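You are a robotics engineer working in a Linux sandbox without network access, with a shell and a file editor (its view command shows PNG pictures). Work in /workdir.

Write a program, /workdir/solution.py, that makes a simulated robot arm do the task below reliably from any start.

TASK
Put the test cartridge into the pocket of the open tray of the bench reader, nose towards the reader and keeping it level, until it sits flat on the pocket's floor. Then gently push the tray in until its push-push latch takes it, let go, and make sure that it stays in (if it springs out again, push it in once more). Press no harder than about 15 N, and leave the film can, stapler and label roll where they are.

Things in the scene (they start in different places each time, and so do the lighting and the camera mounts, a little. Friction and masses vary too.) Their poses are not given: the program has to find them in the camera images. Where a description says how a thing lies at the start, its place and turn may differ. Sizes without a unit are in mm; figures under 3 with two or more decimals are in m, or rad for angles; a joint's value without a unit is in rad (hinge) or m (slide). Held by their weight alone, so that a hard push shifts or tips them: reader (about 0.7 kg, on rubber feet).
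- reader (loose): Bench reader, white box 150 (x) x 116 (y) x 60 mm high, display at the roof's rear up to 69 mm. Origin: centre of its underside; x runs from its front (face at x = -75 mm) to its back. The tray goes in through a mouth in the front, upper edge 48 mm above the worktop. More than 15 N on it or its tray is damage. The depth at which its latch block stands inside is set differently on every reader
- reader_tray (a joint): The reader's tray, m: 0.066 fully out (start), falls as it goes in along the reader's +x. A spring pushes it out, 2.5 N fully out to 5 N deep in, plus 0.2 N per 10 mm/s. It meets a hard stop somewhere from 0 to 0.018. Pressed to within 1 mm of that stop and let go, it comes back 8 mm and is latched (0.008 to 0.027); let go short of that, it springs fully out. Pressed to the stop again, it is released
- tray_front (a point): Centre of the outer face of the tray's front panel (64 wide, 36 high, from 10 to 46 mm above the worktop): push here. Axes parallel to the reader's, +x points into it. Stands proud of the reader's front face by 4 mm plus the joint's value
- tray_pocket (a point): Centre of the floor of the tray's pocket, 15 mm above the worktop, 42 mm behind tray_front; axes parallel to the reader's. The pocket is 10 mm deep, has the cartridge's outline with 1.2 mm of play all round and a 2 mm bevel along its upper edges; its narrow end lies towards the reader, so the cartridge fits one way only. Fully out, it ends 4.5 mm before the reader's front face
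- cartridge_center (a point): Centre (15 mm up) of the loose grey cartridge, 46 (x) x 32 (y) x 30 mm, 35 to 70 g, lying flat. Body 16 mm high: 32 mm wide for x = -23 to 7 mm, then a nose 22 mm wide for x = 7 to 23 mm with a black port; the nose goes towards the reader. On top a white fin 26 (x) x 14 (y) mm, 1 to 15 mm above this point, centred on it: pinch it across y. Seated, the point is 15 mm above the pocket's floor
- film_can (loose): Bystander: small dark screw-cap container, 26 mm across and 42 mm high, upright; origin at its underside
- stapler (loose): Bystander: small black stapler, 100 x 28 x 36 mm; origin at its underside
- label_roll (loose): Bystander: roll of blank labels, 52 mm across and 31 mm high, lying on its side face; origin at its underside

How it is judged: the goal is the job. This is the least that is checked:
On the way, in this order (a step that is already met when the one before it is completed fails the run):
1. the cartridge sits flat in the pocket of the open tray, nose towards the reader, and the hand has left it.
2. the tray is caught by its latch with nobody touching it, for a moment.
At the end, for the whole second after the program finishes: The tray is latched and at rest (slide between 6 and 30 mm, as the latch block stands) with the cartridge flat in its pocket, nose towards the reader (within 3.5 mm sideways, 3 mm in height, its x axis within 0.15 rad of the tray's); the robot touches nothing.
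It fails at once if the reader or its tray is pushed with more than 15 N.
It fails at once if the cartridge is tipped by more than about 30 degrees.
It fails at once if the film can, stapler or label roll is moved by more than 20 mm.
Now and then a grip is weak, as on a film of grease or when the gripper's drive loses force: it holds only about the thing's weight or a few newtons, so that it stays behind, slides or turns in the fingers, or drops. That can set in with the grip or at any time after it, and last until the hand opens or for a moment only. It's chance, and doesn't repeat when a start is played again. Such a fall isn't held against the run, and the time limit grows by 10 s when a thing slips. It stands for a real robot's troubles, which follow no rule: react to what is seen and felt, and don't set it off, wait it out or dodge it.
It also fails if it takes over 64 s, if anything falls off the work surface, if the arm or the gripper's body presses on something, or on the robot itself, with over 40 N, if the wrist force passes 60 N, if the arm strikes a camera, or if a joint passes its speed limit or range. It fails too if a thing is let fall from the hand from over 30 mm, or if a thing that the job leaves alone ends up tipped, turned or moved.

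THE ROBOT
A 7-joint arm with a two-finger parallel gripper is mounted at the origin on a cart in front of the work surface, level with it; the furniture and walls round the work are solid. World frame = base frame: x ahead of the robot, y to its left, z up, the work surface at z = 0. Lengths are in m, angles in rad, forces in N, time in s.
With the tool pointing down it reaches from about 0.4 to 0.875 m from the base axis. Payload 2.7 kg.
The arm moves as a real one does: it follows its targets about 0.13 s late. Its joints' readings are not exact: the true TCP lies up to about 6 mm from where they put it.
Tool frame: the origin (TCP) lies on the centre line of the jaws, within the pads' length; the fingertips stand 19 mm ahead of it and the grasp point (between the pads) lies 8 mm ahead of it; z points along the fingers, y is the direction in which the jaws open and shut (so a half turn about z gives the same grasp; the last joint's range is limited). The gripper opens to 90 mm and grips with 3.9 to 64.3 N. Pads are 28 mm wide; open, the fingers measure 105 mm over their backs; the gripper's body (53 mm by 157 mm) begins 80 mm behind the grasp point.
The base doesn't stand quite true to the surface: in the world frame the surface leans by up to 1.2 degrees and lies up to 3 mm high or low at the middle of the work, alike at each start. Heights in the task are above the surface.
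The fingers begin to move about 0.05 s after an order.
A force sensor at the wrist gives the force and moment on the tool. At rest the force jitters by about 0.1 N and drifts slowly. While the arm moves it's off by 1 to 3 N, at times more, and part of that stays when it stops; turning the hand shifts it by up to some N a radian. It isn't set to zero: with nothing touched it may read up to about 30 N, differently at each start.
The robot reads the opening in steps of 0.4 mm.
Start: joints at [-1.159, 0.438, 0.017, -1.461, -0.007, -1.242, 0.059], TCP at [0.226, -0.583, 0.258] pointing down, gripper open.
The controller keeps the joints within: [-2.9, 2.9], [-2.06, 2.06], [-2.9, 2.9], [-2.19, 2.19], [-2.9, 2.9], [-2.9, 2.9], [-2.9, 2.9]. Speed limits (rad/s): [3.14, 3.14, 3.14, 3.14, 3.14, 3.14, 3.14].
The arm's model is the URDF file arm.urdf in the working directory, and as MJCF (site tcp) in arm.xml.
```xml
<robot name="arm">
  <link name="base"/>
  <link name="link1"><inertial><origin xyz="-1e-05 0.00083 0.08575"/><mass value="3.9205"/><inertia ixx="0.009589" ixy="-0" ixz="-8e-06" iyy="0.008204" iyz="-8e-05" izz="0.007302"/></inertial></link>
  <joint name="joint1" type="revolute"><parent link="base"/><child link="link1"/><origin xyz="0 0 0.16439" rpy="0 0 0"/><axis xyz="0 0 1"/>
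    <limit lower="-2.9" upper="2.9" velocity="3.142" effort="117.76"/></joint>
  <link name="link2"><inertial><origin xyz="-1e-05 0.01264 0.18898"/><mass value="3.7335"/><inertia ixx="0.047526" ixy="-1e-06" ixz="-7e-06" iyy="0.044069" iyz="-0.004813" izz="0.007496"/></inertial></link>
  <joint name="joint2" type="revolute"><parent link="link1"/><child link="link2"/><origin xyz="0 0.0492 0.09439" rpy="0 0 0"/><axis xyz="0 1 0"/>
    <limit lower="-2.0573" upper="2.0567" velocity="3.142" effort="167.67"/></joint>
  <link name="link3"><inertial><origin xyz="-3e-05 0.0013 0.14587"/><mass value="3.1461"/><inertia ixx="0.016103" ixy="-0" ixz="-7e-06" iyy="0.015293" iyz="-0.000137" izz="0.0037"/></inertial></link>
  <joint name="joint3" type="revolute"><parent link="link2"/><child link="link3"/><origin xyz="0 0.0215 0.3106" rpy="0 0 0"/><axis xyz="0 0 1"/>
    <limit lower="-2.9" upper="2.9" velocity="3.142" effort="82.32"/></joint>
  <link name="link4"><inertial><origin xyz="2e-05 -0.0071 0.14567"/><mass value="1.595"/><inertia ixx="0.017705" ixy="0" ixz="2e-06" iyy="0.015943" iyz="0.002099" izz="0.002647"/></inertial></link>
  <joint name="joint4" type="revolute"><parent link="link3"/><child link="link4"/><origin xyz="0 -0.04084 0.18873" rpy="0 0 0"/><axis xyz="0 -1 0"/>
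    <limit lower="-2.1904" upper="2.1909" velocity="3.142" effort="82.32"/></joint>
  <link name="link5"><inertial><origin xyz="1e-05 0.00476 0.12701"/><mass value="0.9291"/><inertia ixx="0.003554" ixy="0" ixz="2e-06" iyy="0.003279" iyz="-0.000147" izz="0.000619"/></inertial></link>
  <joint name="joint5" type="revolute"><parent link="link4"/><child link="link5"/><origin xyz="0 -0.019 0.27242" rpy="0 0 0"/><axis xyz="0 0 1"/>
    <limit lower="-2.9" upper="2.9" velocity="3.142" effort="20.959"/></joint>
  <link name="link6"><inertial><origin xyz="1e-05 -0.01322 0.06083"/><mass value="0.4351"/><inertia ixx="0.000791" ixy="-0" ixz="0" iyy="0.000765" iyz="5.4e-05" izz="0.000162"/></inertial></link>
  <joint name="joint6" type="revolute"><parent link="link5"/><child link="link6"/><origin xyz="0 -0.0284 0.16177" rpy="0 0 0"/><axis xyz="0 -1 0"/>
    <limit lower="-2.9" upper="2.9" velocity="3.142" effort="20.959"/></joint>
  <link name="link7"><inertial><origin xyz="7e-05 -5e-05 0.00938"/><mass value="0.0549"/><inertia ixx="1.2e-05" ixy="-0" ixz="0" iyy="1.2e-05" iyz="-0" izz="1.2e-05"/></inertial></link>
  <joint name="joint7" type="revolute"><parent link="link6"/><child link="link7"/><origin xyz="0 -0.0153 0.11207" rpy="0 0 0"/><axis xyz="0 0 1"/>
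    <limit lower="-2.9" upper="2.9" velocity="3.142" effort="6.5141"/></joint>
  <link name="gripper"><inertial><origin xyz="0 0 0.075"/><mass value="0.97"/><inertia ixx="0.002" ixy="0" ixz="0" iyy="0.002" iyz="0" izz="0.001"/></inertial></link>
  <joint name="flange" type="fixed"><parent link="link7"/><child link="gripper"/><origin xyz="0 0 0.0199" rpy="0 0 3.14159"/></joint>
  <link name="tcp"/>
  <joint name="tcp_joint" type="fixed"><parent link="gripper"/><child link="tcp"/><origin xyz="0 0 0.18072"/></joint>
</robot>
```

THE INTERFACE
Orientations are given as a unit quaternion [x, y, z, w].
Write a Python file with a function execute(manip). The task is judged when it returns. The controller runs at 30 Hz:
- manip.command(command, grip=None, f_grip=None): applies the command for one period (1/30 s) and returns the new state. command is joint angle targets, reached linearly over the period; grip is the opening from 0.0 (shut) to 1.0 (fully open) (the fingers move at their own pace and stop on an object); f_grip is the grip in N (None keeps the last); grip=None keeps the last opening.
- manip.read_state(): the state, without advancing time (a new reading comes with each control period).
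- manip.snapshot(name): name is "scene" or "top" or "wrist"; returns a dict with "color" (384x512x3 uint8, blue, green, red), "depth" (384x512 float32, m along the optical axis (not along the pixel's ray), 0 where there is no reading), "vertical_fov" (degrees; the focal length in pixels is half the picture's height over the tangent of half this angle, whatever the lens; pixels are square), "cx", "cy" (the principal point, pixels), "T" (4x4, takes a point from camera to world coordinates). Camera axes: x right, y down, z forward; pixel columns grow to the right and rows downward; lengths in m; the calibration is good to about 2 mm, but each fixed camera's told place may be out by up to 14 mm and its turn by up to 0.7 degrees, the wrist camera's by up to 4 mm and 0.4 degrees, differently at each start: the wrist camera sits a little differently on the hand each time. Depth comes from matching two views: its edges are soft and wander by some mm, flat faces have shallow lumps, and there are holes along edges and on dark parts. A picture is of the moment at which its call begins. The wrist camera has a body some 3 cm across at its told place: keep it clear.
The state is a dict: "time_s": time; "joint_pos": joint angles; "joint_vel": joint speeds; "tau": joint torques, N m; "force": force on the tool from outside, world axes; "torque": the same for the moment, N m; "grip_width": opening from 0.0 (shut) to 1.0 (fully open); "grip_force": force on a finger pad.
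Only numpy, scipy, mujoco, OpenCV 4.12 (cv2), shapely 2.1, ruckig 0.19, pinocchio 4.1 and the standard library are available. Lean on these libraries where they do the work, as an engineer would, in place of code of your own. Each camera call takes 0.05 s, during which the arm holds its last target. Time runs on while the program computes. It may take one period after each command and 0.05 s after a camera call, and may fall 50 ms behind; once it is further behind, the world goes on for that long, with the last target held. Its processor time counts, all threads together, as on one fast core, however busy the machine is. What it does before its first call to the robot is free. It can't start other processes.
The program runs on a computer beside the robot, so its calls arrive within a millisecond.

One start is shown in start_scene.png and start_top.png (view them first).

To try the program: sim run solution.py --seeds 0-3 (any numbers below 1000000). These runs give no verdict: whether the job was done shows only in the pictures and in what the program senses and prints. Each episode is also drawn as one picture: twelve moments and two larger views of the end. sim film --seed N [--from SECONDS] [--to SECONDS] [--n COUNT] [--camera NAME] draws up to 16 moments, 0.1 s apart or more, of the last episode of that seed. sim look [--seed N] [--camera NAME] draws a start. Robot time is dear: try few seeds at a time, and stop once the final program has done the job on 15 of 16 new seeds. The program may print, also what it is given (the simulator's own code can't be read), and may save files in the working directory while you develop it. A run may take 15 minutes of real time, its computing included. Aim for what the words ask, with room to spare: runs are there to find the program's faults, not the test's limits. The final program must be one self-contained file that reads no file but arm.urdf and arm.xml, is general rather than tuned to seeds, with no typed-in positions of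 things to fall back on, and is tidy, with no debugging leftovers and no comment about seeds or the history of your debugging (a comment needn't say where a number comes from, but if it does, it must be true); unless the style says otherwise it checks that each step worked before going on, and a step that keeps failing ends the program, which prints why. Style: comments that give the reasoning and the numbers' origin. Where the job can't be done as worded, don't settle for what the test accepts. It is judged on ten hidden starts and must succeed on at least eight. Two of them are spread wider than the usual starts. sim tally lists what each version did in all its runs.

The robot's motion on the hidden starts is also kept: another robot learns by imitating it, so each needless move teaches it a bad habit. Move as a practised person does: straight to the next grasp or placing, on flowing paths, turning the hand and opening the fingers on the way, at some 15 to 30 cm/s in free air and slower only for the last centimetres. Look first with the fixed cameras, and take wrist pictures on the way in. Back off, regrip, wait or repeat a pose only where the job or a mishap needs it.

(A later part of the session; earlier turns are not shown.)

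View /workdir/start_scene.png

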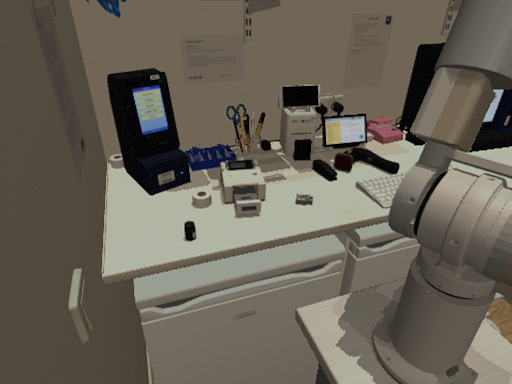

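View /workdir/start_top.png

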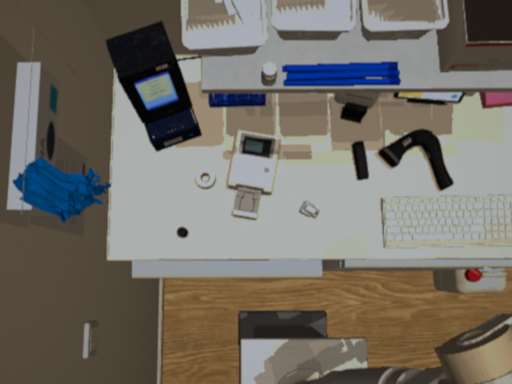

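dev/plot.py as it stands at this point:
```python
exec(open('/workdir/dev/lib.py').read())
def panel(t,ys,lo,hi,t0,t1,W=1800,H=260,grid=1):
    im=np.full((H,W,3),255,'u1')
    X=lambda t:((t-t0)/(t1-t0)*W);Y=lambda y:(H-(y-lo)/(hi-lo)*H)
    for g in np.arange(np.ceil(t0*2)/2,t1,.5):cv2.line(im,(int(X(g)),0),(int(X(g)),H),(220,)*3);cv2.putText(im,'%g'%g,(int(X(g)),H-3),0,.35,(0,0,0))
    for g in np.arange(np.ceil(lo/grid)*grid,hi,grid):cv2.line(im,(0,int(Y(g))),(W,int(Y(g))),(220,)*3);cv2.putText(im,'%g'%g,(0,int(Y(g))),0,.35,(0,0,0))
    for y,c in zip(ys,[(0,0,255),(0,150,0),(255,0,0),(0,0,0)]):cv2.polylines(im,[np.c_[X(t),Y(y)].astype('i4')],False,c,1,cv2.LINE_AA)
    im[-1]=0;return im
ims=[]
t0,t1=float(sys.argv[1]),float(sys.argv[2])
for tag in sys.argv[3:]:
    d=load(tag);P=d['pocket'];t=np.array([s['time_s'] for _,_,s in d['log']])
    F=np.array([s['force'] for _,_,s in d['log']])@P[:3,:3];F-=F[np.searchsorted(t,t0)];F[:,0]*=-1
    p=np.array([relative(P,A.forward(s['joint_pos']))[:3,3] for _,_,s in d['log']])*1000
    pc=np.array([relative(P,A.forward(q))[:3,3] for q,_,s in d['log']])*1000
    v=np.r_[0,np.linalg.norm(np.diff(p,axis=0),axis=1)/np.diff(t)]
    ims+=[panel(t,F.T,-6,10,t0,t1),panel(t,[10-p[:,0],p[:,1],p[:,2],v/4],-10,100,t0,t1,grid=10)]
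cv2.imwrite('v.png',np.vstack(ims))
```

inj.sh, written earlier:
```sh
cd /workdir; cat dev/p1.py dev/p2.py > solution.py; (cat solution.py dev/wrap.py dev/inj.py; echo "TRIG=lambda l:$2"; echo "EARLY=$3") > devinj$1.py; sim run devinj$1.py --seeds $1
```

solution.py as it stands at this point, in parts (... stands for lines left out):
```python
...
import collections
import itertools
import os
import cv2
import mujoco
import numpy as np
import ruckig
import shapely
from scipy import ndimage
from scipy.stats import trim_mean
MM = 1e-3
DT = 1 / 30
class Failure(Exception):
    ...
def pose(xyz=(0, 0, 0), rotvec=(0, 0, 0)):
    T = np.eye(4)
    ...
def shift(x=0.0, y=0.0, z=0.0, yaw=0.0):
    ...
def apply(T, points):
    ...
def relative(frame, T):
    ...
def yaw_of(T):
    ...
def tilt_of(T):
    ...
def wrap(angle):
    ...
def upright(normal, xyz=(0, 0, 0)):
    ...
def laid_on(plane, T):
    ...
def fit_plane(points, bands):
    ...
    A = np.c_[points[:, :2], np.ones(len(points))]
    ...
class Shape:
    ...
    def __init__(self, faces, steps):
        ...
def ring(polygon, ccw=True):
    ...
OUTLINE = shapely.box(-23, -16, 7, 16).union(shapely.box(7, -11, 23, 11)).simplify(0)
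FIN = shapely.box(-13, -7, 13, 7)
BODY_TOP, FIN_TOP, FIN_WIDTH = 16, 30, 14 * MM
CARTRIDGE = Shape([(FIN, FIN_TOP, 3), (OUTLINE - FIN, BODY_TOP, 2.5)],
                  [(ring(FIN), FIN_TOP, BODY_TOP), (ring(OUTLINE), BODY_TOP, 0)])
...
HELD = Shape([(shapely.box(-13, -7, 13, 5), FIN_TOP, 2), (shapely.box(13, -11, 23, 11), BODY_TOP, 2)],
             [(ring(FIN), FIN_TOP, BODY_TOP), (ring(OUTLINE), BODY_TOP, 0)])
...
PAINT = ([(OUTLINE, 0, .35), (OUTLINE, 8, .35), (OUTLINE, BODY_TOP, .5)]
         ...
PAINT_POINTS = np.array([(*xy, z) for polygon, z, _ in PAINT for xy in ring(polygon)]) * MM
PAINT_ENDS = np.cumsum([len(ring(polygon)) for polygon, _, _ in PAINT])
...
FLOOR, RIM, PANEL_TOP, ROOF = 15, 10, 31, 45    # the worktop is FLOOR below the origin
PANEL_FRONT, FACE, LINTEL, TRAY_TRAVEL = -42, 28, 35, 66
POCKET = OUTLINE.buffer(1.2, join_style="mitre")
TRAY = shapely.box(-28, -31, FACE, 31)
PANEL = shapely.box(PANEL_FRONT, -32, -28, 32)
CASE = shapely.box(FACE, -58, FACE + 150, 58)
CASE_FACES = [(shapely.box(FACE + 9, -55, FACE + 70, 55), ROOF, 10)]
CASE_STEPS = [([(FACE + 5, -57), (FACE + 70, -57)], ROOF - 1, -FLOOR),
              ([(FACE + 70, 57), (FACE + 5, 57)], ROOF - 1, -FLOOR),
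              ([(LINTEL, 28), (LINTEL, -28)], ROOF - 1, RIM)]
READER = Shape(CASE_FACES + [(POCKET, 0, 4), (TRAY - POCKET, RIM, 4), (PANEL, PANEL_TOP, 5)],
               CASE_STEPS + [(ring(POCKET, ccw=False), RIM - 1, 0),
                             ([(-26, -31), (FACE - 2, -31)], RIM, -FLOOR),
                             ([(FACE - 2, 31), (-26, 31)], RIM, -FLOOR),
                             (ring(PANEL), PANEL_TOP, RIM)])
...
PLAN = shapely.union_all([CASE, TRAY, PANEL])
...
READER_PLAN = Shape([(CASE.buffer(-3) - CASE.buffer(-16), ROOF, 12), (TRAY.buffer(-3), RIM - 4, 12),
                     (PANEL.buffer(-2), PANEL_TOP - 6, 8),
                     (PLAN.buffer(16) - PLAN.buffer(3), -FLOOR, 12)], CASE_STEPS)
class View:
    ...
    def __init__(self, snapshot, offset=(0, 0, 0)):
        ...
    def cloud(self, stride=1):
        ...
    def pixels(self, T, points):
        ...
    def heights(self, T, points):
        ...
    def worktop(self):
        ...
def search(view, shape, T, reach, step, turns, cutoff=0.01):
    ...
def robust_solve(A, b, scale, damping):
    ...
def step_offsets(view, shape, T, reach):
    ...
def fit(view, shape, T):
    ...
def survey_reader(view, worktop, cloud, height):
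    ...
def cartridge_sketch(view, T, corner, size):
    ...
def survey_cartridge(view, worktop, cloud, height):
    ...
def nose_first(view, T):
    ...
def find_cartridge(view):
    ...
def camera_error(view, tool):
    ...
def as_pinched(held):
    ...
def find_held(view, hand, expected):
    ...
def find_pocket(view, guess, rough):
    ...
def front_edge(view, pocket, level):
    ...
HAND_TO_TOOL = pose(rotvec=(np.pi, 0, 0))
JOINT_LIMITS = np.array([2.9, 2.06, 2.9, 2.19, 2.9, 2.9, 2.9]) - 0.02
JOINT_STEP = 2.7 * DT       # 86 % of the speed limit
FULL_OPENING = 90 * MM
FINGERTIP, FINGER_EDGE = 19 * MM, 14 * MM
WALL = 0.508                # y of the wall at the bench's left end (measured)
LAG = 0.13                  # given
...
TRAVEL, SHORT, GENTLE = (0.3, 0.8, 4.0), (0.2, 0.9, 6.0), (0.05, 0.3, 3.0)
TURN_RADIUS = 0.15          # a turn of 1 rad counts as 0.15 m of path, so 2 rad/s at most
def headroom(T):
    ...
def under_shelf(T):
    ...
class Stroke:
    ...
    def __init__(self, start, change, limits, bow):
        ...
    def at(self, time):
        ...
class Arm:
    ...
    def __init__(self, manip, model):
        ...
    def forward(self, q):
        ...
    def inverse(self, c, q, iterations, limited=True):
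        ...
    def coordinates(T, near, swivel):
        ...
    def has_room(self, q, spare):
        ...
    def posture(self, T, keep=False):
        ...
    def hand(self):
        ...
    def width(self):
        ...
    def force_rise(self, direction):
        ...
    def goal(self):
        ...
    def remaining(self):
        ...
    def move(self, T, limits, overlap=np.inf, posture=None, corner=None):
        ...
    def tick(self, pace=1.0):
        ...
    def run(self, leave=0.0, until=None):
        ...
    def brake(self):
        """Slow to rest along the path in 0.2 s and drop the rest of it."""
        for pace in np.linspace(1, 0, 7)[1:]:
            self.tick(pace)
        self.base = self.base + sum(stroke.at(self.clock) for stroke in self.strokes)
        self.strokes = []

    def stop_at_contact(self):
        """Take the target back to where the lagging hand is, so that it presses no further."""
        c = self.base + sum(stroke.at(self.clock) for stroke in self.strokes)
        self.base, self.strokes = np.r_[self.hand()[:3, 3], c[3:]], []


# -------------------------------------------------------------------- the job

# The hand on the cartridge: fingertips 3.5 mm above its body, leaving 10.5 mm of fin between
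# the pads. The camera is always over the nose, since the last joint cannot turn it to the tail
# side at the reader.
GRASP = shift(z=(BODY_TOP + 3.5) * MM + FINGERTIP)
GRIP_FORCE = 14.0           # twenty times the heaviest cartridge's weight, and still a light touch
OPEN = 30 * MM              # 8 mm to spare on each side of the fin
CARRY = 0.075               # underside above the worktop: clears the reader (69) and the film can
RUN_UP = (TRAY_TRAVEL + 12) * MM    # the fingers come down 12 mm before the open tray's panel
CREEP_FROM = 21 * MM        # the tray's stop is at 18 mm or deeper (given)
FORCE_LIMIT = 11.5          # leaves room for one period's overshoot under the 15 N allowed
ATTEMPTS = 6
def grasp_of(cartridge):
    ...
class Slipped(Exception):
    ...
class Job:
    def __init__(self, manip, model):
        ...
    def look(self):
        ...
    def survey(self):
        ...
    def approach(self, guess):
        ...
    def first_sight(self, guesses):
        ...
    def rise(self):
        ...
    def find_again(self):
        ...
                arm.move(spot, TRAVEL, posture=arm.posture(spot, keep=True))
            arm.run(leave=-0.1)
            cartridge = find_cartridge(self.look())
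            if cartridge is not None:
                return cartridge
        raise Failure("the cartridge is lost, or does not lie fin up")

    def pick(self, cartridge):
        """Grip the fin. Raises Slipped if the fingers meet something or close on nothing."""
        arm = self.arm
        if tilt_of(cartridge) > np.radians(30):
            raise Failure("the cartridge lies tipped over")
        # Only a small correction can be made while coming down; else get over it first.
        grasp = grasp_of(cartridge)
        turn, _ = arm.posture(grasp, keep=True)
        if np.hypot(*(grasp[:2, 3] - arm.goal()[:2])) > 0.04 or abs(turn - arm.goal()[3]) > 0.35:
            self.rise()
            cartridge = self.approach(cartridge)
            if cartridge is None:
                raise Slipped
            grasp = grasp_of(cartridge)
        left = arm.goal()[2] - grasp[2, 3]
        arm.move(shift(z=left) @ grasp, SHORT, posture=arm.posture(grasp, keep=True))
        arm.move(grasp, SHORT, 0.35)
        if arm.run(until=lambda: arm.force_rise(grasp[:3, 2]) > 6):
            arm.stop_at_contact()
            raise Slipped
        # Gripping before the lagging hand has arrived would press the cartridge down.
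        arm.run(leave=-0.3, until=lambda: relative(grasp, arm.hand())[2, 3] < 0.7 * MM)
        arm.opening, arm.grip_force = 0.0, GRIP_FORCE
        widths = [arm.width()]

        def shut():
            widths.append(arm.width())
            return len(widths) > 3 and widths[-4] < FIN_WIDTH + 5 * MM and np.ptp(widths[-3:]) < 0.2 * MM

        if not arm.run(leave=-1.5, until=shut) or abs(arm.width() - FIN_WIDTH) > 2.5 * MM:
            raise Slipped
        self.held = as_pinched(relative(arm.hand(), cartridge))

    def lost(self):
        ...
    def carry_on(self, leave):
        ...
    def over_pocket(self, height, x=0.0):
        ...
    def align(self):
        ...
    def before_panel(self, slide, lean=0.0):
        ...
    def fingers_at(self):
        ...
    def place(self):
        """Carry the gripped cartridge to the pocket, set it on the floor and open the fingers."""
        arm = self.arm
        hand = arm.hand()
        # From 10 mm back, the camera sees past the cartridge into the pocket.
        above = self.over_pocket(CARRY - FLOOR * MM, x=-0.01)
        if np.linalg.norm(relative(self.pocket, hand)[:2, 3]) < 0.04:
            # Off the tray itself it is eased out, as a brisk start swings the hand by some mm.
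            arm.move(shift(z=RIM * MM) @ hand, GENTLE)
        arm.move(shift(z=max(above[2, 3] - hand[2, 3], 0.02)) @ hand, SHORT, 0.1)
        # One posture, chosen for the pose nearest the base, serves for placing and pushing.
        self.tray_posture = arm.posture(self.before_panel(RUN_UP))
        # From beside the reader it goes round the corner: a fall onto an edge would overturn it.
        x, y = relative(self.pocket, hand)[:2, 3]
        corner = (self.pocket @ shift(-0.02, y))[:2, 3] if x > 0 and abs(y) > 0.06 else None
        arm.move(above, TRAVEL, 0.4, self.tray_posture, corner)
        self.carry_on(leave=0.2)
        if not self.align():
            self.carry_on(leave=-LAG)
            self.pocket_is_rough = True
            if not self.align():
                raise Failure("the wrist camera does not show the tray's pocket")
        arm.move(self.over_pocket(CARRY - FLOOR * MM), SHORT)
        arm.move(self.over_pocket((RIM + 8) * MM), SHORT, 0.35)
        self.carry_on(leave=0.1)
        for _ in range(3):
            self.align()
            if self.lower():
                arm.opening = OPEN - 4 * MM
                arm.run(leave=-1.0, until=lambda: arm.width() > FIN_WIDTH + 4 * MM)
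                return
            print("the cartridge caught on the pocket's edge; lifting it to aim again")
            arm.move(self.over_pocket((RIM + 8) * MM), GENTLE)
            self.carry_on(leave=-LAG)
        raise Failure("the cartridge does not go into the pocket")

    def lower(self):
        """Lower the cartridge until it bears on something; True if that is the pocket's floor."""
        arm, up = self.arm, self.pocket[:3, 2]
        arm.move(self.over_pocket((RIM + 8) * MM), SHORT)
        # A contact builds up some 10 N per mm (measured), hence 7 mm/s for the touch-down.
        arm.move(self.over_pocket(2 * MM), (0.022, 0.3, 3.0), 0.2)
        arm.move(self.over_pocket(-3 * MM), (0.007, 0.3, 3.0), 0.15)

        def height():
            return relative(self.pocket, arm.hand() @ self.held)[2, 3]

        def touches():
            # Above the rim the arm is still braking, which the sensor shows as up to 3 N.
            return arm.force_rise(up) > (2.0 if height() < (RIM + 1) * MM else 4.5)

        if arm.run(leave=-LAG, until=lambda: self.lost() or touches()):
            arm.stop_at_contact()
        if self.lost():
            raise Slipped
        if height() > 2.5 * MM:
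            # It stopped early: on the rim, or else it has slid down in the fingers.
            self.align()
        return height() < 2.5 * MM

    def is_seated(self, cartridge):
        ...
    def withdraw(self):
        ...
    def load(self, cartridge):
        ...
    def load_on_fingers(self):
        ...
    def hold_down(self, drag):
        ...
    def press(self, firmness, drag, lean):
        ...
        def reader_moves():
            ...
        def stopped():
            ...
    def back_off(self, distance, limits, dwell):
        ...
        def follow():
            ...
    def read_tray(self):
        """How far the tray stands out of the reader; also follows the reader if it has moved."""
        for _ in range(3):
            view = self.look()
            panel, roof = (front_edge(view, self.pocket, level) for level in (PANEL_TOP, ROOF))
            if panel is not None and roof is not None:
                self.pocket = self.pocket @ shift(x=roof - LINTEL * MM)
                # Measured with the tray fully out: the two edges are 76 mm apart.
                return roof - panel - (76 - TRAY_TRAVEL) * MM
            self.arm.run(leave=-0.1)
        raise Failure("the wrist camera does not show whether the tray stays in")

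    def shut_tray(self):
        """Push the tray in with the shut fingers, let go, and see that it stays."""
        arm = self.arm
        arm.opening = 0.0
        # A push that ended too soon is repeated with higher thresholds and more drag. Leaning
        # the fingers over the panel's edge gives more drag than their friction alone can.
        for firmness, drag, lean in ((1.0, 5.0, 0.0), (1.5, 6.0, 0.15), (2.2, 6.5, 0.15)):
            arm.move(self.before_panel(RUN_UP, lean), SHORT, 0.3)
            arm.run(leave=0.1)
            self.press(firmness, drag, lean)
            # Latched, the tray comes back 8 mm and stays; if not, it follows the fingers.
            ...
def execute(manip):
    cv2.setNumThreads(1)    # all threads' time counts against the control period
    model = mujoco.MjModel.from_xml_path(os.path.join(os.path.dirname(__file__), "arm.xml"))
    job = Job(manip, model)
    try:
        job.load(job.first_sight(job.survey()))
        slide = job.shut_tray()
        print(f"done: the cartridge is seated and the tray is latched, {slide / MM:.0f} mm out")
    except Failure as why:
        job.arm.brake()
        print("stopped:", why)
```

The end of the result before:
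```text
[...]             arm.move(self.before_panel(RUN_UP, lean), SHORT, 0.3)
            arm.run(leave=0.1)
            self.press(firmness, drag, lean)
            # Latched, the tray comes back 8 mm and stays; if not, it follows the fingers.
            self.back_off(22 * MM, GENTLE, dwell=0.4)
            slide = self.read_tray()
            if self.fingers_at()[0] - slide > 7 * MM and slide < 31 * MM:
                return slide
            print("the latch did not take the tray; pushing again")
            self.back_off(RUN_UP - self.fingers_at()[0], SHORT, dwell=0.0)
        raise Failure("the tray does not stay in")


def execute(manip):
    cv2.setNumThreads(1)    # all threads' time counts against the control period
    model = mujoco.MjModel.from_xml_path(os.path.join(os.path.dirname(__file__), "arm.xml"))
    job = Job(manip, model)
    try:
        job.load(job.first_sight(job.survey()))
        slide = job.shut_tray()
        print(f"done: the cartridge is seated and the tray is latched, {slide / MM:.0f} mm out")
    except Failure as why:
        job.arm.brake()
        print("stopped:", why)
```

```bash
cd /workdir; python3 - <<'E'
s=open('dev/p2.py').read()
a=s.index("    def stop_at_contact");b=s.index("# -------------------------------------------------------------------- the job")
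s=s[:a]+'''    def stop_at_contact(self, relief=(0, 0, 0)):
        """Take the target back to where the lagging hand is, plus relief, so that it presses no further."""
        c = self.base + sum(stroke.at(self.clock) for stroke in self.strokes)
        self.base, self.strokes = np.r_[self.hand()[:3, 3] + relief, c[3:]], []


'''+s[b:]
s=s.replace("""        arm.move(grasp, SHORT, 0.35)
        if arm.run(until=lambda: arm.force_rise(grasp[:3, 2]) > 6):
            arm.stop_at_contact()
""","""        if self.by_the_reader(cartridge):
            # It fell there. At 20 mm the fingers are hardly wider than its body.
            arm.opening = 20 * MM
            arm.move(grasp @ shift(z=0.02), SHORT, 0.35)
            arm.move(grasp, GENTLE, 0.15)
        else:
            arm.move(grasp, SHORT, 0.35)
        if arm.run(until=lambda: arm.force_rise(grasp[:3, 2]) > 6):
            arm.stop_at_contact(2 * MM * grasp[:3, 2])
""")
s=s.replace("""    def pick(self, cartridge):""","""    def by_the_reader(self, T):
        return PLAN.distance(shapely.Point(relative(self.pocket, T)[:2, 3] / MM)) < 30

    def pick(self, cartridge):""")
s=s.replace("""        if np.linalg.norm(relative(self.pocket, hand)[:2, 3]) < 0.04:
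            # Off the tray itself it is eased out,""","""        if self.by_the_reader(hand):
            # From there it is eased out,""")
s=s.replace("""        corner = (self.pocket @ shift(-0.02, y))[:2, 3] if x > 0 and abs(y) > 0.06 else None
""","""        corner = None
        if x > 0 and abs(y) > 0.06:
            aside = np.sign(y) * np.clip(0.55 * abs(y), 0.12, abs(y))
            corner = (self.pocket @ shift(-0.02, aside))[:2, 3]
""")
a=s.index("        arm.move(self.over_pocket((RIM + 8) * MM), SHORT, 0.35)");b=s.index("        def height():")
s=s[:a]+'''        for _ in range(3):
            arm.move(self.over_pocket((RIM + 7) * MM), SHORT, 0.35)
            self.carry_on(leave=0.1)
            self.align()
            if self.lower():
                arm.opening = OPEN - 4 * MM
                arm.run(leave=-1.0, until=lambda: arm.width() > FIN_WIDTH + 4 * MM)
                return
            print("the cartridge caught on the pocket's edge; lifting it to aim again")
            # High enough for the swing that comes with a reversal to die away on the way down.
            arm.move(self.over_pocket((RIM + 30) * MM), GENTLE)
            self.carry_on(leave=0.0)
        raise Failure("the cartridge does not go into the pocket")

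    def lower(self):
        """Lower the cartridge until it bears on something; True if that is the pocket's floor."""
        arm, up = self.arm, self.pocket[:3, 2]
        arm.move(self.over_pocket((RIM + 3) * MM), GENTLE)
        # Measured: meeting the rim or the floor peaks at some 0.8 N for each mm/s.
        arm.move(self.over_pocket(-3 * MM), (0.009, 0.3, 3.0), 0.1)

'''+s[b:]
s=s.replace("""until=lambda: self.lost() or touches()):
            arm.stop_at_contact()""","""until=lambda: self.lost() or touches()):
            arm.stop_at_contact(0.3 * MM * up)""")
s=s.replace("""    model = mujoco.MjModel.from_xml_path(os.path.join(os.path.dirname(__file__), "arm.xml"))
    job = Job(manip, model)""","""    folder = "." if os.path.exists("arm.xml") else os.path.dirname(__file__)
    job = Job(manip, mujoco.MjModel.from_xml_path(os.path.join(folder, "arm.xml")))""")
open('dev/p2.py','w').write(s)
E
sh dev/inj.sh 114 False True | tee out.txt; python3 dev/plot.py 7.5 28 $(grep -o 'log [0-9]*' out.txt | cut -c5-); sed -n 322,750p solution.py
```

View /workdir/v.png

```text
seed 114: ran (25.08 s, 0.45 s of it while the program computed)
  peaks (forces smoothed over 0.04 s; joint_speed as a share of its limit): {'wrist_N': 9.62, 'joint_speed': 0.45}
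  printed:
    0.00-0.23 survey (array([-1.2, -0.9,  3.2]), [554.2, 380.1, 4.5, 120.0, 0.1, -0.4], [479.4, 69.0, 17.5, 4.4, 0.1, -0.4])
    0.23-4.52 approach [568.7, 399.5, -0.5, 123.0, 0.1, -1.0]
    4.52-5.75 pick ([-0.0, 0.0, -38.5, 0.0, -0.0, 0.0], 14.1)
    7.73-7.78 align ([-0.0, 0.0, -38.5, 0.0, -0.0, 0.0], [487.5, 85.4, 9.2, 6.1, -0.2, -1.0], True)
    8.32-8.37 align ([-0.0, 0.0, -38.5, 0.0, -0.0, 0.0], [487.4, 85.1, 9.3, 5.7, -0.2, -1.0], True)
    9.20-9.25 align ([-0.0, 0.0, -38.5, 0.0, -0.0, 0.0], [487.2, 85.1, 9.4, 5.7, -0.2, -1.0], True)
    8.37-9.25 lower (np.False_, [0.2, 4.3, 9.8, -0.1, -0.0, 0.0])
    the cartridge caught on the pocket's edge; lifting it to aim again
    10.55-10.60 align ([-0.0, 0.0, -38.5, 0.0, -0.0, 0.0], [487.6, 85.3, 9.2, 5.5, -0.3, -1.0], True)
    10.60-12.47 lower (np.True_, [0.0, -0.4, 0.2, -0.0, -0.0, 0.0])
    12.60-13.32 withdraw ([0.3, -0.6, 0.2, 0.3, 0.2, -0.3], [487.2, 85.2, 9.6, 5.4, -0.2, -1.0])
    13.75-15.65 press 20.8
    16.78-16.83 read_tray (np.float64(41.9), [489.0, 85.3, 9.6, 5.4, -0.2, -1.0])
    the latch did not take the tray; pushing again
    17.80-22.28 press 5.2
    23.42-23.47 read_tray (np.float64(16.9), [493.3, 85.8, 9.6, 5.4, -0.2, -1.0])
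    done: the cartridge is seated and the tray is latched, 17 mm out
    log 8200028222
seed 114 drawn, picture: /workdir/pics/film_36_114.png
1 run
    """
    smooth = cv2.GaussianBlur(np.nan_to_num(height).astype(np.float32), (0, 0), 2.5)
    peaks = (smooth == cv2.dilate(smooth, np.ones((11, 11)))) & (smooth > 0.011) & (smooth < 0.036)
    radius = np.hypot(cloud[..., 0], cloud[..., 1])
    peaks &= (radius > 0.33) & (radius < 0.875)     # the arm's reach
    shade = np.log(view.color.mean(axis=2, dtype=np.float32) + 5)
    around = np.array([(np.cos(a), np.sin(a), 0) for a in np.arange(16) * np.pi / 8]) * 0.037
    size, slack = 24, 4                             # pixels; the cartridge is some 18 long
    found = []
    for v, u in np.argwhere(peaks):
        spot = laid_on(worktop, shift(*cloud[v, u]))
        corner = np.array([u, v]) - size // 2
        patch = shade[max(corner[1] - slack, 0):corner[1] + size + slack,
                      max(corner[0] - slack, 0):corner[0] + size + slack]
        free = np.mean(view.heights(spot, around) < 0.008)
        if free < 0.6 or patch.shape != (size + 2 * slack,) * 2:
            continue
        # The fin is white; the can and the stapler are darker than any shadow makes it.
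        if np.exp(shade[v - 2:v + 3, u - 2:u + 3].mean() - np.median(patch)) < 0.35:
            continue
        best = (-1,)
        for turn in np.arange(36) * np.pi / 18:
            sketch = cartridge_sketch(view, spot @ shift(yaw=turn), corner, size)
            _, score, _, place = cv2.minMaxLoc(cv2.matchTemplate(patch, sketch, cv2.TM_CCOEFF_NORMED))
            best = max(best, (score, turn, place))
        score, turn, place = best
        moved = view.T[:3, :2] @ (np.array(place) - slack) * view.depth[v, u] / view.focal
        found.append((score, laid_on(worktop, shift(*moved) @ spot @ shift(yaw=turn))))
    return [T for _, T in sorted(found, key=lambda item: -item[0])]


# -------------------------------------------------------------- wrist camera

def nose_first(view, T):
    """Whether the notches are at T's +x end. Corners hidden by a finger have no vote."""
    corners = np.array([(x, y, BODY_TOP) for x in np.r_[-21:-9:2, 11:23:2] for y in (-14, -13, 13, 14)])
    above = view.heights(T, corners * MM) / MM - BODY_TOP
    solid = 1.0 * (abs(above) < 2.5) - (above < -4)
    return solid @ np.sign(corners[:, 0]) < 0


def find_cartridge(view):
    """The cartridge's pose wherever it lies fin up in a wrist picture, or None."""
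    worktop = view.worktop()
    cloud = view.cloud(2)
    height = apply(np.linalg.inv(worktop), cloud)[..., 2].astype(np.float32)
    pitch = 2 * view.depth[::2, ::2] / view.focal
    slope = np.hypot(cv2.Sobel(height, -1, 1, 0), cv2.Sobel(height, -1, 0, 1)) / 8 / pitch
    # The fin's top is a small flat patch, anywhere from the worktop up to carrying height.
    count, labels, stats, _ = cv2.connectedComponentsWithStats(
        ((slope < 0.8) & (height > 0.022) & (height < 0.125)).astype(np.uint8), connectivity=4)
    best = (None, 0.56)     # measured agreement: 0.6 to 0.9 fin up, up to 0.53 on its side, else 0.4
    for i in np.flatnonzero((stats[:, cv2.CC_STAT_AREA] > 30) & (stats[:, cv2.CC_STAT_AREA] < 600)):
        patch = labels == i
        if not 0.25 < (pitch[patch] ** 2).sum() / (FIN.area * MM ** 2) < 1.2:
            continue
        points = cloud[patch]
        _, spread, axes = np.linalg.svd(points - points.mean(axis=0), full_matrices=False)
        if spread[0] / np.sqrt(len(points)) > 0.009:    # an even 26 mm strip gives 7.5 mm
            continue
        top = upright(axes[2] * np.sign(axes[2, 2]), points.mean(axis=0))
        guess = top @ shift(z=-FIN_TOP * MM, yaw=np.arctan2(axes[0, 1], axes[0, 0]))
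        guess, _ = search(view, CARTRIDGE, guess, 4 * MM, 2 * MM, np.arange(4) * np.pi / 2)
        if not nose_first(view, guess):
            guess = guess @ shift(yaw=np.pi)
        best = max(best, fit(view, CARTRIDGE, guess), key=lambda found: found[1])
    cartridge = best[0]
    # If it lies flat, the wide worktop gives its lean better than its own small faces do.
    if cartridge is not None and tilt_of(relative(worktop, cartridge)) < 0.04:
        cartridge[:3, :3] = laid_on(worktop, cartridge)[:3, :3]
    return cartridge


def camera_error(view, tool):
    """The wrist camera's misplacement in the tool's frame, from its view of the open fingers.

    The pads' faces stand 45 mm to each side and the fingers' front edges 14 mm ahead
    (given). Each pad ends in a 2.6 mm ledge, 32 mm behind the TCP (measured).
    """
    x, y, z = apply(np.linalg.inv(tool), view.cloud()[view.depth < 0.2]).T / MM
    fingers = (z > -55) & (z < 0) & (abs(abs(y) - 48) < 12)
    x, y, z = x[fingers], y[fingers], z[fingers]
    pad = (z > -24) & (abs(x) < 7)
    left, right = np.median(y[pad & (y < 0)]), np.median(y[pad & (y > 0)])
    outside = np.where(y < 0, left - y, y - right)
    front = np.median(x[(outside > 4) & (outside < 8) & (x > 6)])
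    ledge = np.median(z[(abs(outside - 1.3) < 0.5) & (x < front - 3) & (abs(z + 32) < 8)])
    return np.array([front - 14, (left + right) / 2, ledge + 32]) * MM


def as_pinched(held):
    """A pose in the hand as flat pads allow it: free only to slide along them and to pitch."""
    return pose((held[0, 3], 0, held[2, 3]), (0, np.arctan2(held[0, 2], held[2, 2]), 0))


def find_held(view, hand, expected):
    """The gripped cartridge's pose in the hand, or None. It may have slid or swung since last seen."""
    cartridge, agreement = fit(view, HELD, hand @ expected)
    if agreement < 0.6:
        about_fin = shift(z=FIN_TOP * MM)
        guesses = [search(view, HELD, hand @ shift(z=dz) @ expected @ about_fin
                          @ pose(rotvec=(0, pitch, 0)) @ np.linalg.inv(about_fin),
                          8 * MM, 4 * MM, (0,), 0.005)
                   for dz in (-8 * MM, -4 * MM, 0, 4 * MM) for pitch in np.linspace(-.6, .6, 9)]
        cartridge, agreement = fit(view, HELD, min(guesses, key=lambda found: found[1])[0])
    held = relative(hand, cartridge)
    return as_pinched(held) if agreement > 0.45 and abs(held[1, 3]) < 2.5 * MM else None


def find_pocket(view, guess, rough):
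    """The pocket's pose in a wrist picture, or None. A rough guess may be 25 mm and 7 degrees out."""
    worktop = view.worktop()
    if rough:
        guess = laid_on(worktop, guess) @ shift(z=FLOOR * MM)
        guess, _ = search(view, READER, guess, 25 * MM, 5 * MM, (-.08, 0, .08))
        guess, _ = search(view, READER, guess, 3 * MM, 3 * MM, (-.04, 0, .04))
    pocket, agreement = fit(view, READER, guess)
    pocket[:3, :3] = laid_on(worktop, pocket)[:3, :3]
    # The fingers and the cartridge may hide half of the tray.
    return pocket if agreement > 0.4 else None


def front_edge(view, pocket, level):
    """x, in the pocket's frame, of the first face `level` mm high along the tray; None if unseen."""
    x, y = np.meshgrid(np.arange(PANEL_FRONT - 10, FACE + 70, 0.5), np.arange(-26, 27, 2))
    z = view.heights(pocket, np.dstack([x, y, np.full(x.shape, level)]) * MM) / MM
    # On each line, a rise to a face at that level that is flat from 3 to 6 mm further on.
    found = ((z[:, :-12] < level - 7) & (z[:, 1:-11] >= level - 7)
             & (abs(z[:, 7:-5] - level) < 3) & (abs(z[:, 12:] - level) < 3))
    edges = x[0, found.argmax(axis=1)[found.any(axis=1)]]
    return trim_mean(edges, 0.25) * MM if len(edges) > 4 else None


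# -------------------------------------------------------------------- the arm

# Poses of "the hand" are at the TCP with x towards the wrist camera and z up the fingers.
HAND_TO_TOOL = pose(rotvec=(np.pi, 0, 0))
JOINT_LIMITS = np.array([2.9, 2.06, 2.9, 2.19, 2.9, 2.9, 2.9]) - 0.02
JOINT_STEP = 2.7 * DT       # 86 % of the speed limit
FULL_OPENING = 90 * MM
FINGERTIP, FINGER_EDGE = 19 * MM, 14 * MM
WALL = 0.508                # y of the wall at the bench's left end (measured)
LAG = 0.13                  # given
# Top speed, acceleration and jerk of a stroke.
TRAVEL, SHORT, GENTLE = (0.3, 0.8, 4.0), (0.2, 0.9, 6.0), (0.05, 0.3, 3.0)
TURN_RADIUS = 0.15          # a turn of 1 rad counts as 0.15 m of path, so 2 rad/s at most


def headroom(T):
    """The highest z for the TCP at T that keeps the forearm some 25 mm under the wall shelf.

    Measured: the forearm, sloping by 0.7, meets the shelf's edge when the TCP is at
    x = 0.68, z = 0.115.
    """
    return 0.09 + 0.7 * (0.68 - T[0, 3])


def under_shelf(T):
    return shift(z=min(headroom(T) - T[2, 3], 0)) @ T


class Stroke:
    """A jerk-limited rest-to-rest change of the arm's coordinates, with an optional bow."""

    def __init__(self, start, change, limits, bow):
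        self.start, self.change, self.bow = start, change, bow
        self.length = max(np.linalg.norm((change + 4 * bow)[:3]), np.linalg.norm((change - 4 * bow)[:3]),
                          TURN_RADIUS * np.linalg.norm(change[3:6]),
                          2 * TURN_RADIUS * abs(change[6]), 1e-6)
        request = ruckig.InputParameter(1)
        request.target_position = [self.length]
        request.max_velocity, request.max_acceleration, request.max_jerk = ([v] for v in limits)
        self.profile = ruckig.Trajectory(1)
        ruckig.Ruckig(1).calculate(request, self.profile)
        self.end = start + self.profile.duration

    def at(self, time):
        s = self.profile.at_time(np.clip(time, self.start, self.end) - self.start)[0][0] / self.length
        return s * self.change + 4 * s * (1 - s) * self.bow


class Arm:
    """Moves the hand as a sum of overlapping strokes, so that corners are rounded and a
    correction from a picture blends into the motion under way.

    Coordinates: x, y, z, turn, lean about x and y, and the elbow's swivel (joint 3).
    """

    def __init__(self, manip, model):
        self.manip, self.model, self.data = manip, model, mujoco.MjData(model)
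        self.state = manip.read_state()
        self.q = np.array(self.state["joint_pos"])
        self.base = self.coordinates(self.hand(), near=-np.pi / 2, swivel=self.q[2])
        self.strokes, self.clock = [], 0.0
        self.opening, self.grip_force = FULL_OPENING, None
        self.forces = collections.deque([self.state["force"]] * 12, maxlen=12)

    def forward(self, q):
        self.data.qpos[:] = q
        mujoco.mj_kinematics(self.model, self.data)
        T = shift(*self.data.site_xpos[0])
        T[:3, :3] = self.data.site_xmat[0].reshape(3, 3)
        return T @ HAND_TO_TOOL

    def inverse(self, c, q, iterations, limited=True):
        """Newton steps to coordinates c. A joint at its limit takes over from the swivel."""
        target = pose(c[:3], (c[4], c[5], 0)) @ shift(yaw=c[3])
        J = np.zeros((7, 7))
        J[6, 2] = 0.01
        for _ in range(iterations):
            T = self.forward(q)
            mujoco.mj_comPos(self.model, self.data)
            mujoco.mj_jacSite(self.model, self.data, J[:3], J[3:6], 0)
            error = np.r_[target[:3, 3] - T[:3, 3],
                          cv2.Rodrigues(target[:3, :3] @ T[:3, :3].T)[0].ravel(),
                          0.01 * (c[6] - q[2])]
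            H, g = J.T @ J + 1e-8 * np.eye(7), J.T @ error
            step = np.linalg.solve(H, g)
            over = limited & (abs(q + step) > JOINT_LIMITS)
            if over.any():
                step = np.linalg.solve(H + np.diag(100.0 * over),
                                       g + 100 * over * (np.sign(q) * JOINT_LIMITS - q))
            q = q + step * min(1, 0.5 / max(abs(step).max(), 1e-9))
        return q

    @staticmethod
    def coordinates(T, near, swivel):
        lean = upright(T[:3, 2])
        turn = near + wrap(yaw_of(relative(lean, T)) - near)
        return np.r_[T[:3, 3], turn, cv2.Rodrigues(lean[:3, :3])[0][:2, 0], swivel]

    def has_room(self, q, spare):
        """Whether the elbow, the last joint and the wrist's housing keep a margin, scaled by spare."""
        self.forward(q)
        # Measured: the housing is a cylinder of 27 mm radius on joint 6's axis, reaching 95 mm
        # to the left of the tool's.
        along = -self.data.joint("joint6").xaxis
        housing = (self.data.body("link7").xpos[1] + 0.095 * max(along[1], 0)
                   + 0.027 * np.sqrt(1 - along[1] ** 2))
        return (abs(q[3]) < JOINT_LIMITS[3] - 0.03 * spare and abs(q[6]) < JOINT_LIMITS[6] - 0.15 * spare
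                and housing < WALL - 0.01 - 0.02 * spare)

    def posture(self, T, keep=False):
        """The turn (of the two ways round) and the least swivel that reach T with room to spare.

        Swinging the elbow out lets the arm reach closer in, covers the turns that the last
        joint's range leaves out, and takes the wrist's housing away from the wall. With keep,
        the present posture is preferred as long as it just serves.
        """
        if keep:
            c = self.coordinates(T, *self.goal()[[3, 6]])
            if self.has_room(self.inverse(c, self.q, 6, limited=False), 0.1):
                return c[3], c[6]
        bearing = np.arctan2(T[1, 3], T[0, 3])
        c = self.coordinates(T, bearing, 0)
        start = np.array([bearing, 0.45, 0, -2.0, 0, -0.65, bearing - c[3]])   # elbow up
        straight = self.inverse(c, start, 8, limited=False)
        for spare in (1.0, 0.3):
            sides = {-1: straight, 1: straight}
            for amount in np.arange(0, 1.55, 0.1):
                for side in sides:
                    c[6] = side * amount
                    q = sides[side] = self.inverse(c, sides[side], 2, limited=False)
                    if self.has_room(np.r_[q[:6], wrap(q[6])], spare):
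                        return c[3] + q[6] - wrap(q[6]), c[6]
        raise Failure(f"the arm cannot reach {np.round(T[:3, 3], 3)}")

    def hand(self):
        return self.forward(self.state["joint_pos"])

    def width(self):
        return self.state["grip_width"] * FULL_OPENING

    def force_rise(self, direction):
        """The force along direction, over its level 0.1 to 0.4 s ago.

        The sensor's offset wanders by newtons as the arm moves, but a contact is a quick rise.
        """
        along = np.array(self.forces) @ direction
        return along[-1] - np.median(along[:-3])

    def goal(self):
        return self.base + sum(stroke.change for stroke in self.strokes)

    def remaining(self):
        return max([stroke.end for stroke in self.strokes], default=self.clock) - self.clock

    def move(self, T, limits, overlap=np.inf, posture=None, corner=None):
        """Add a stroke to T, starting `overlap` seconds before the others end, or else now.

        With a corner (x, y) the path is a parabola that sets off towards it and arrives from it.
        """
        begin = self.goal()
        end = self.coordinates(T, *(posture or begin[[3, 6]]))
        chord = (begin[:2] + end[:2]) / 2
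        middle = chord if corner is None else (chord + corner) / 2
        # A path that would pass too near the base for the elbow is bowed outwards.
        wanted = min((np.hypot(*begin[:2]) + np.hypot(*end[:2])) / 2, 0.47)
        if corner is None and np.hypot(*middle) < wanted:
            middle = middle * wanted / np.hypot(*middle)
        start = self.clock + max(self.remaining() - overlap, 0)
        self.strokes.append(Stroke(start, end - begin, limits, np.r_[middle - chord, np.zeros(5)]))

    def tick(self, pace=1.0):
        self.clock += pace * DT
        c = self.base + sum(stroke.at(self.clock) for stroke in self.strokes)
        step = self.inverse(c, self.q, 2) - self.q
        self.q = self.q + step * min(1, JOINT_STEP / max(abs(step).max(), 1e-9))
        self.state = self.manip.command(self.q, self.opening / FULL_OPENING, self.grip_force)
        self.forces.append(self.state["force"])
        self.base = self.base + sum(s.change for s in self.strokes if s.end <= self.clock)
        self.strokes = [s for s in self.strokes if s.end > self.clock]

    def run(self, leave=0.0, until=None):
        """Go on until `leave` seconds of motion remain (negative: wait that long after its end).

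        Returns True as soon as until() holds; the strokes are then still under way.
        """
        for _ in range(int(np.ceil((self.remaining() - leave) / DT))):
            self.tick()
            if until and until():
                return True
        return False

    def brake(self):
        """Slow to rest along the path in 0.2 s and drop the rest of it."""
        for pace in np.linspace(1, 0, 7)[1:]:
            self.tick(pace)
        self.base = self.base + sum(stroke.at(self.clock) for stroke in self.strokes)
        self.strokes = []

    def stop_at_contact(self, relief=(0, 0, 0)):
        """Take the target back to where the lagging hand is, plus relief, so that it presses no further."""
        c = self.base + sum(stroke.at(self.clock) for stroke in self.strokes)
        self.base, self.strokes = np.r_[self.hand()[:3, 3] + relief, c[3:]], []


# -------------------------------------------------------------------- the job

# The hand on the cartridge: fingertips 3.5 mm above its body, leaving 10.5 mm of fin between
# the pads. The camera is always over the nose, since the last joint cannot turn it to the tail
# side at the reader.
GRASP = shift(z=(BODY_TOP + 3.5) * MM + FINGERTIP)
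GRIP_FORCE = 14.0           # twenty times the heaviest cartridge's weight, and still a light touch
OPEN = 30 * MM              # 8 mm to spare on each side of the fin
CARRY = 0.075               # underside above the worktop: clears the reader (69) and the film can
RUN_UP = (TRAY_TRAVEL + 12) * MM    # the fingers come down 12 mm before the open tray's panel
CREEP_FROM = 21 * MM        # the tray's stop is at 18 mm or deeper (given)
FORCE_LIMIT = 11.5          # leaves room for one period's overshoot under the 15 N allowed
ATTEMPTS = 6


def grasp_of(cartridge):
    """The hand's pose on the fin, leaning off the wall if a part would come within 10 mm of it."""
    grasp = cartridge @ GRASP
    # Circles (x, y, height, radius) for the body's ends (given), the camera at its told place,
    # and the wrist's housing when the elbow has turned it partly away.
    parts = np.array([(0, 52, 72, 26.5), (0, -52, 72, 26.5), (66, -22, 161, 20), (0, 0, 313, 88)]) * MM
    fin = apply(cartridge, np.array([0, 0, FIN_TOP * MM]))
    _, y, z = apply(grasp, parts[:, :3]).T
    lean = np.clip(((y + parts[:, 3] - WALL + 0.01) / (z - fin[2])).max(), 0, 0.2)
    return pose(fin, (lean, 0, 0)) @ shift(*-fin) @ grasp


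class Slipped(Exception):
    """The cartridge is no longer between the fingers."""


class Job:
    def __init__(self, manip, model):
        self.manip, self.arm = manip, Arm(manip, model)
        self.camera_error = np.zeros(3)
        self.pocket_is_rough = True
        self.pocket = self.held = self.tray_posture = self.unloaded = None

    def look(self):
        tool = self.arm.hand() @ HAND_TO_TOOL
        return View(self.manip.snapshot("wrist"), -tool[:3, :3] @ self.camera_error)

    def survey(self):
        """Calibrate the wrist camera, find the reader and return where the cartridge may be."""
        error = camera_error(self.look(), self.arm.hand() @ HAND_TO_TOOL)
        if not np.linalg.norm(error) < 8 * MM:      # twice what is given
            raise Failure("the wrist camera does not show the open fingers where they should be")
        self.camera_error = error
        view = View(self.manip.snapshot("top"))
        worktop, cloud = view.worktop(), view.cloud()
        height = apply(np.linalg.inv(worktop), cloud)[..., 2]
        self.pocket = survey_reader(view, worktop, cloud, height)
        # Bumps further back than the hand can go under the shelf are furniture.
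        return [T for T in survey_cartridge(view, worktop, cloud, height) if headroom(T) > 0.085]

    def approach(self, guess):
        """Come down over a guessed pose and return the cartridge as seen on the way, or None."""
        arm = self.arm
        arm.opening = OPEN
        # From 10 mm behind, the fin shows ahead of the fingertips instead of beneath them.
        over = grasp_of(guess @ shift(x=-10 * MM))
        arm.move(under_shelf(shift(z=0.075) @ over), TRAVEL, 0.3, arm.posture(over))
        arm.move(under_shelf(shift(z=0.04) @ over), SHORT, 0.4)
        arm.run(leave=0.1)
        return find_cartridge(self.look())

    def first_sight(self, guesses):
        for guess in guesses[:3]:
            cartridge = self.approach(guess)
            if cartridge is not None:
                # The top camera's error is much the same at the reader as here.
                error = cartridge[:3, 3] - guess[:3, 3]
                if np.linalg.norm(error) < 0.04:
                    self.pocket = shift(*error) @ self.pocket
                return cartridge
            self.rise()
        raise Failure("the cartridge was not found")

    def rise(self):
        """Lift the empty fingers straight up, clear of everything on the worktop."""
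        hand = self.arm.hand()
        top = self.pocket[2, 3] + 0.11
        self.arm.move(under_shelf(shift(z=max(top - hand[2, 3], 0)) @ hand), SHORT)

    def find_again(self):
        """After a mishap: look from above where the hand is, then a little way round about."""
        arm = self.arm
        arm.opening = OPEN
        hand = arm.hand()
        self.rise()
        above = shift(z=arm.goal()[2] - hand[2, 3]) @ hand
        for x, y in ((0, 0), (-0.08, 0), (-0.04, 0.06), (-0.04, -0.06)):
```

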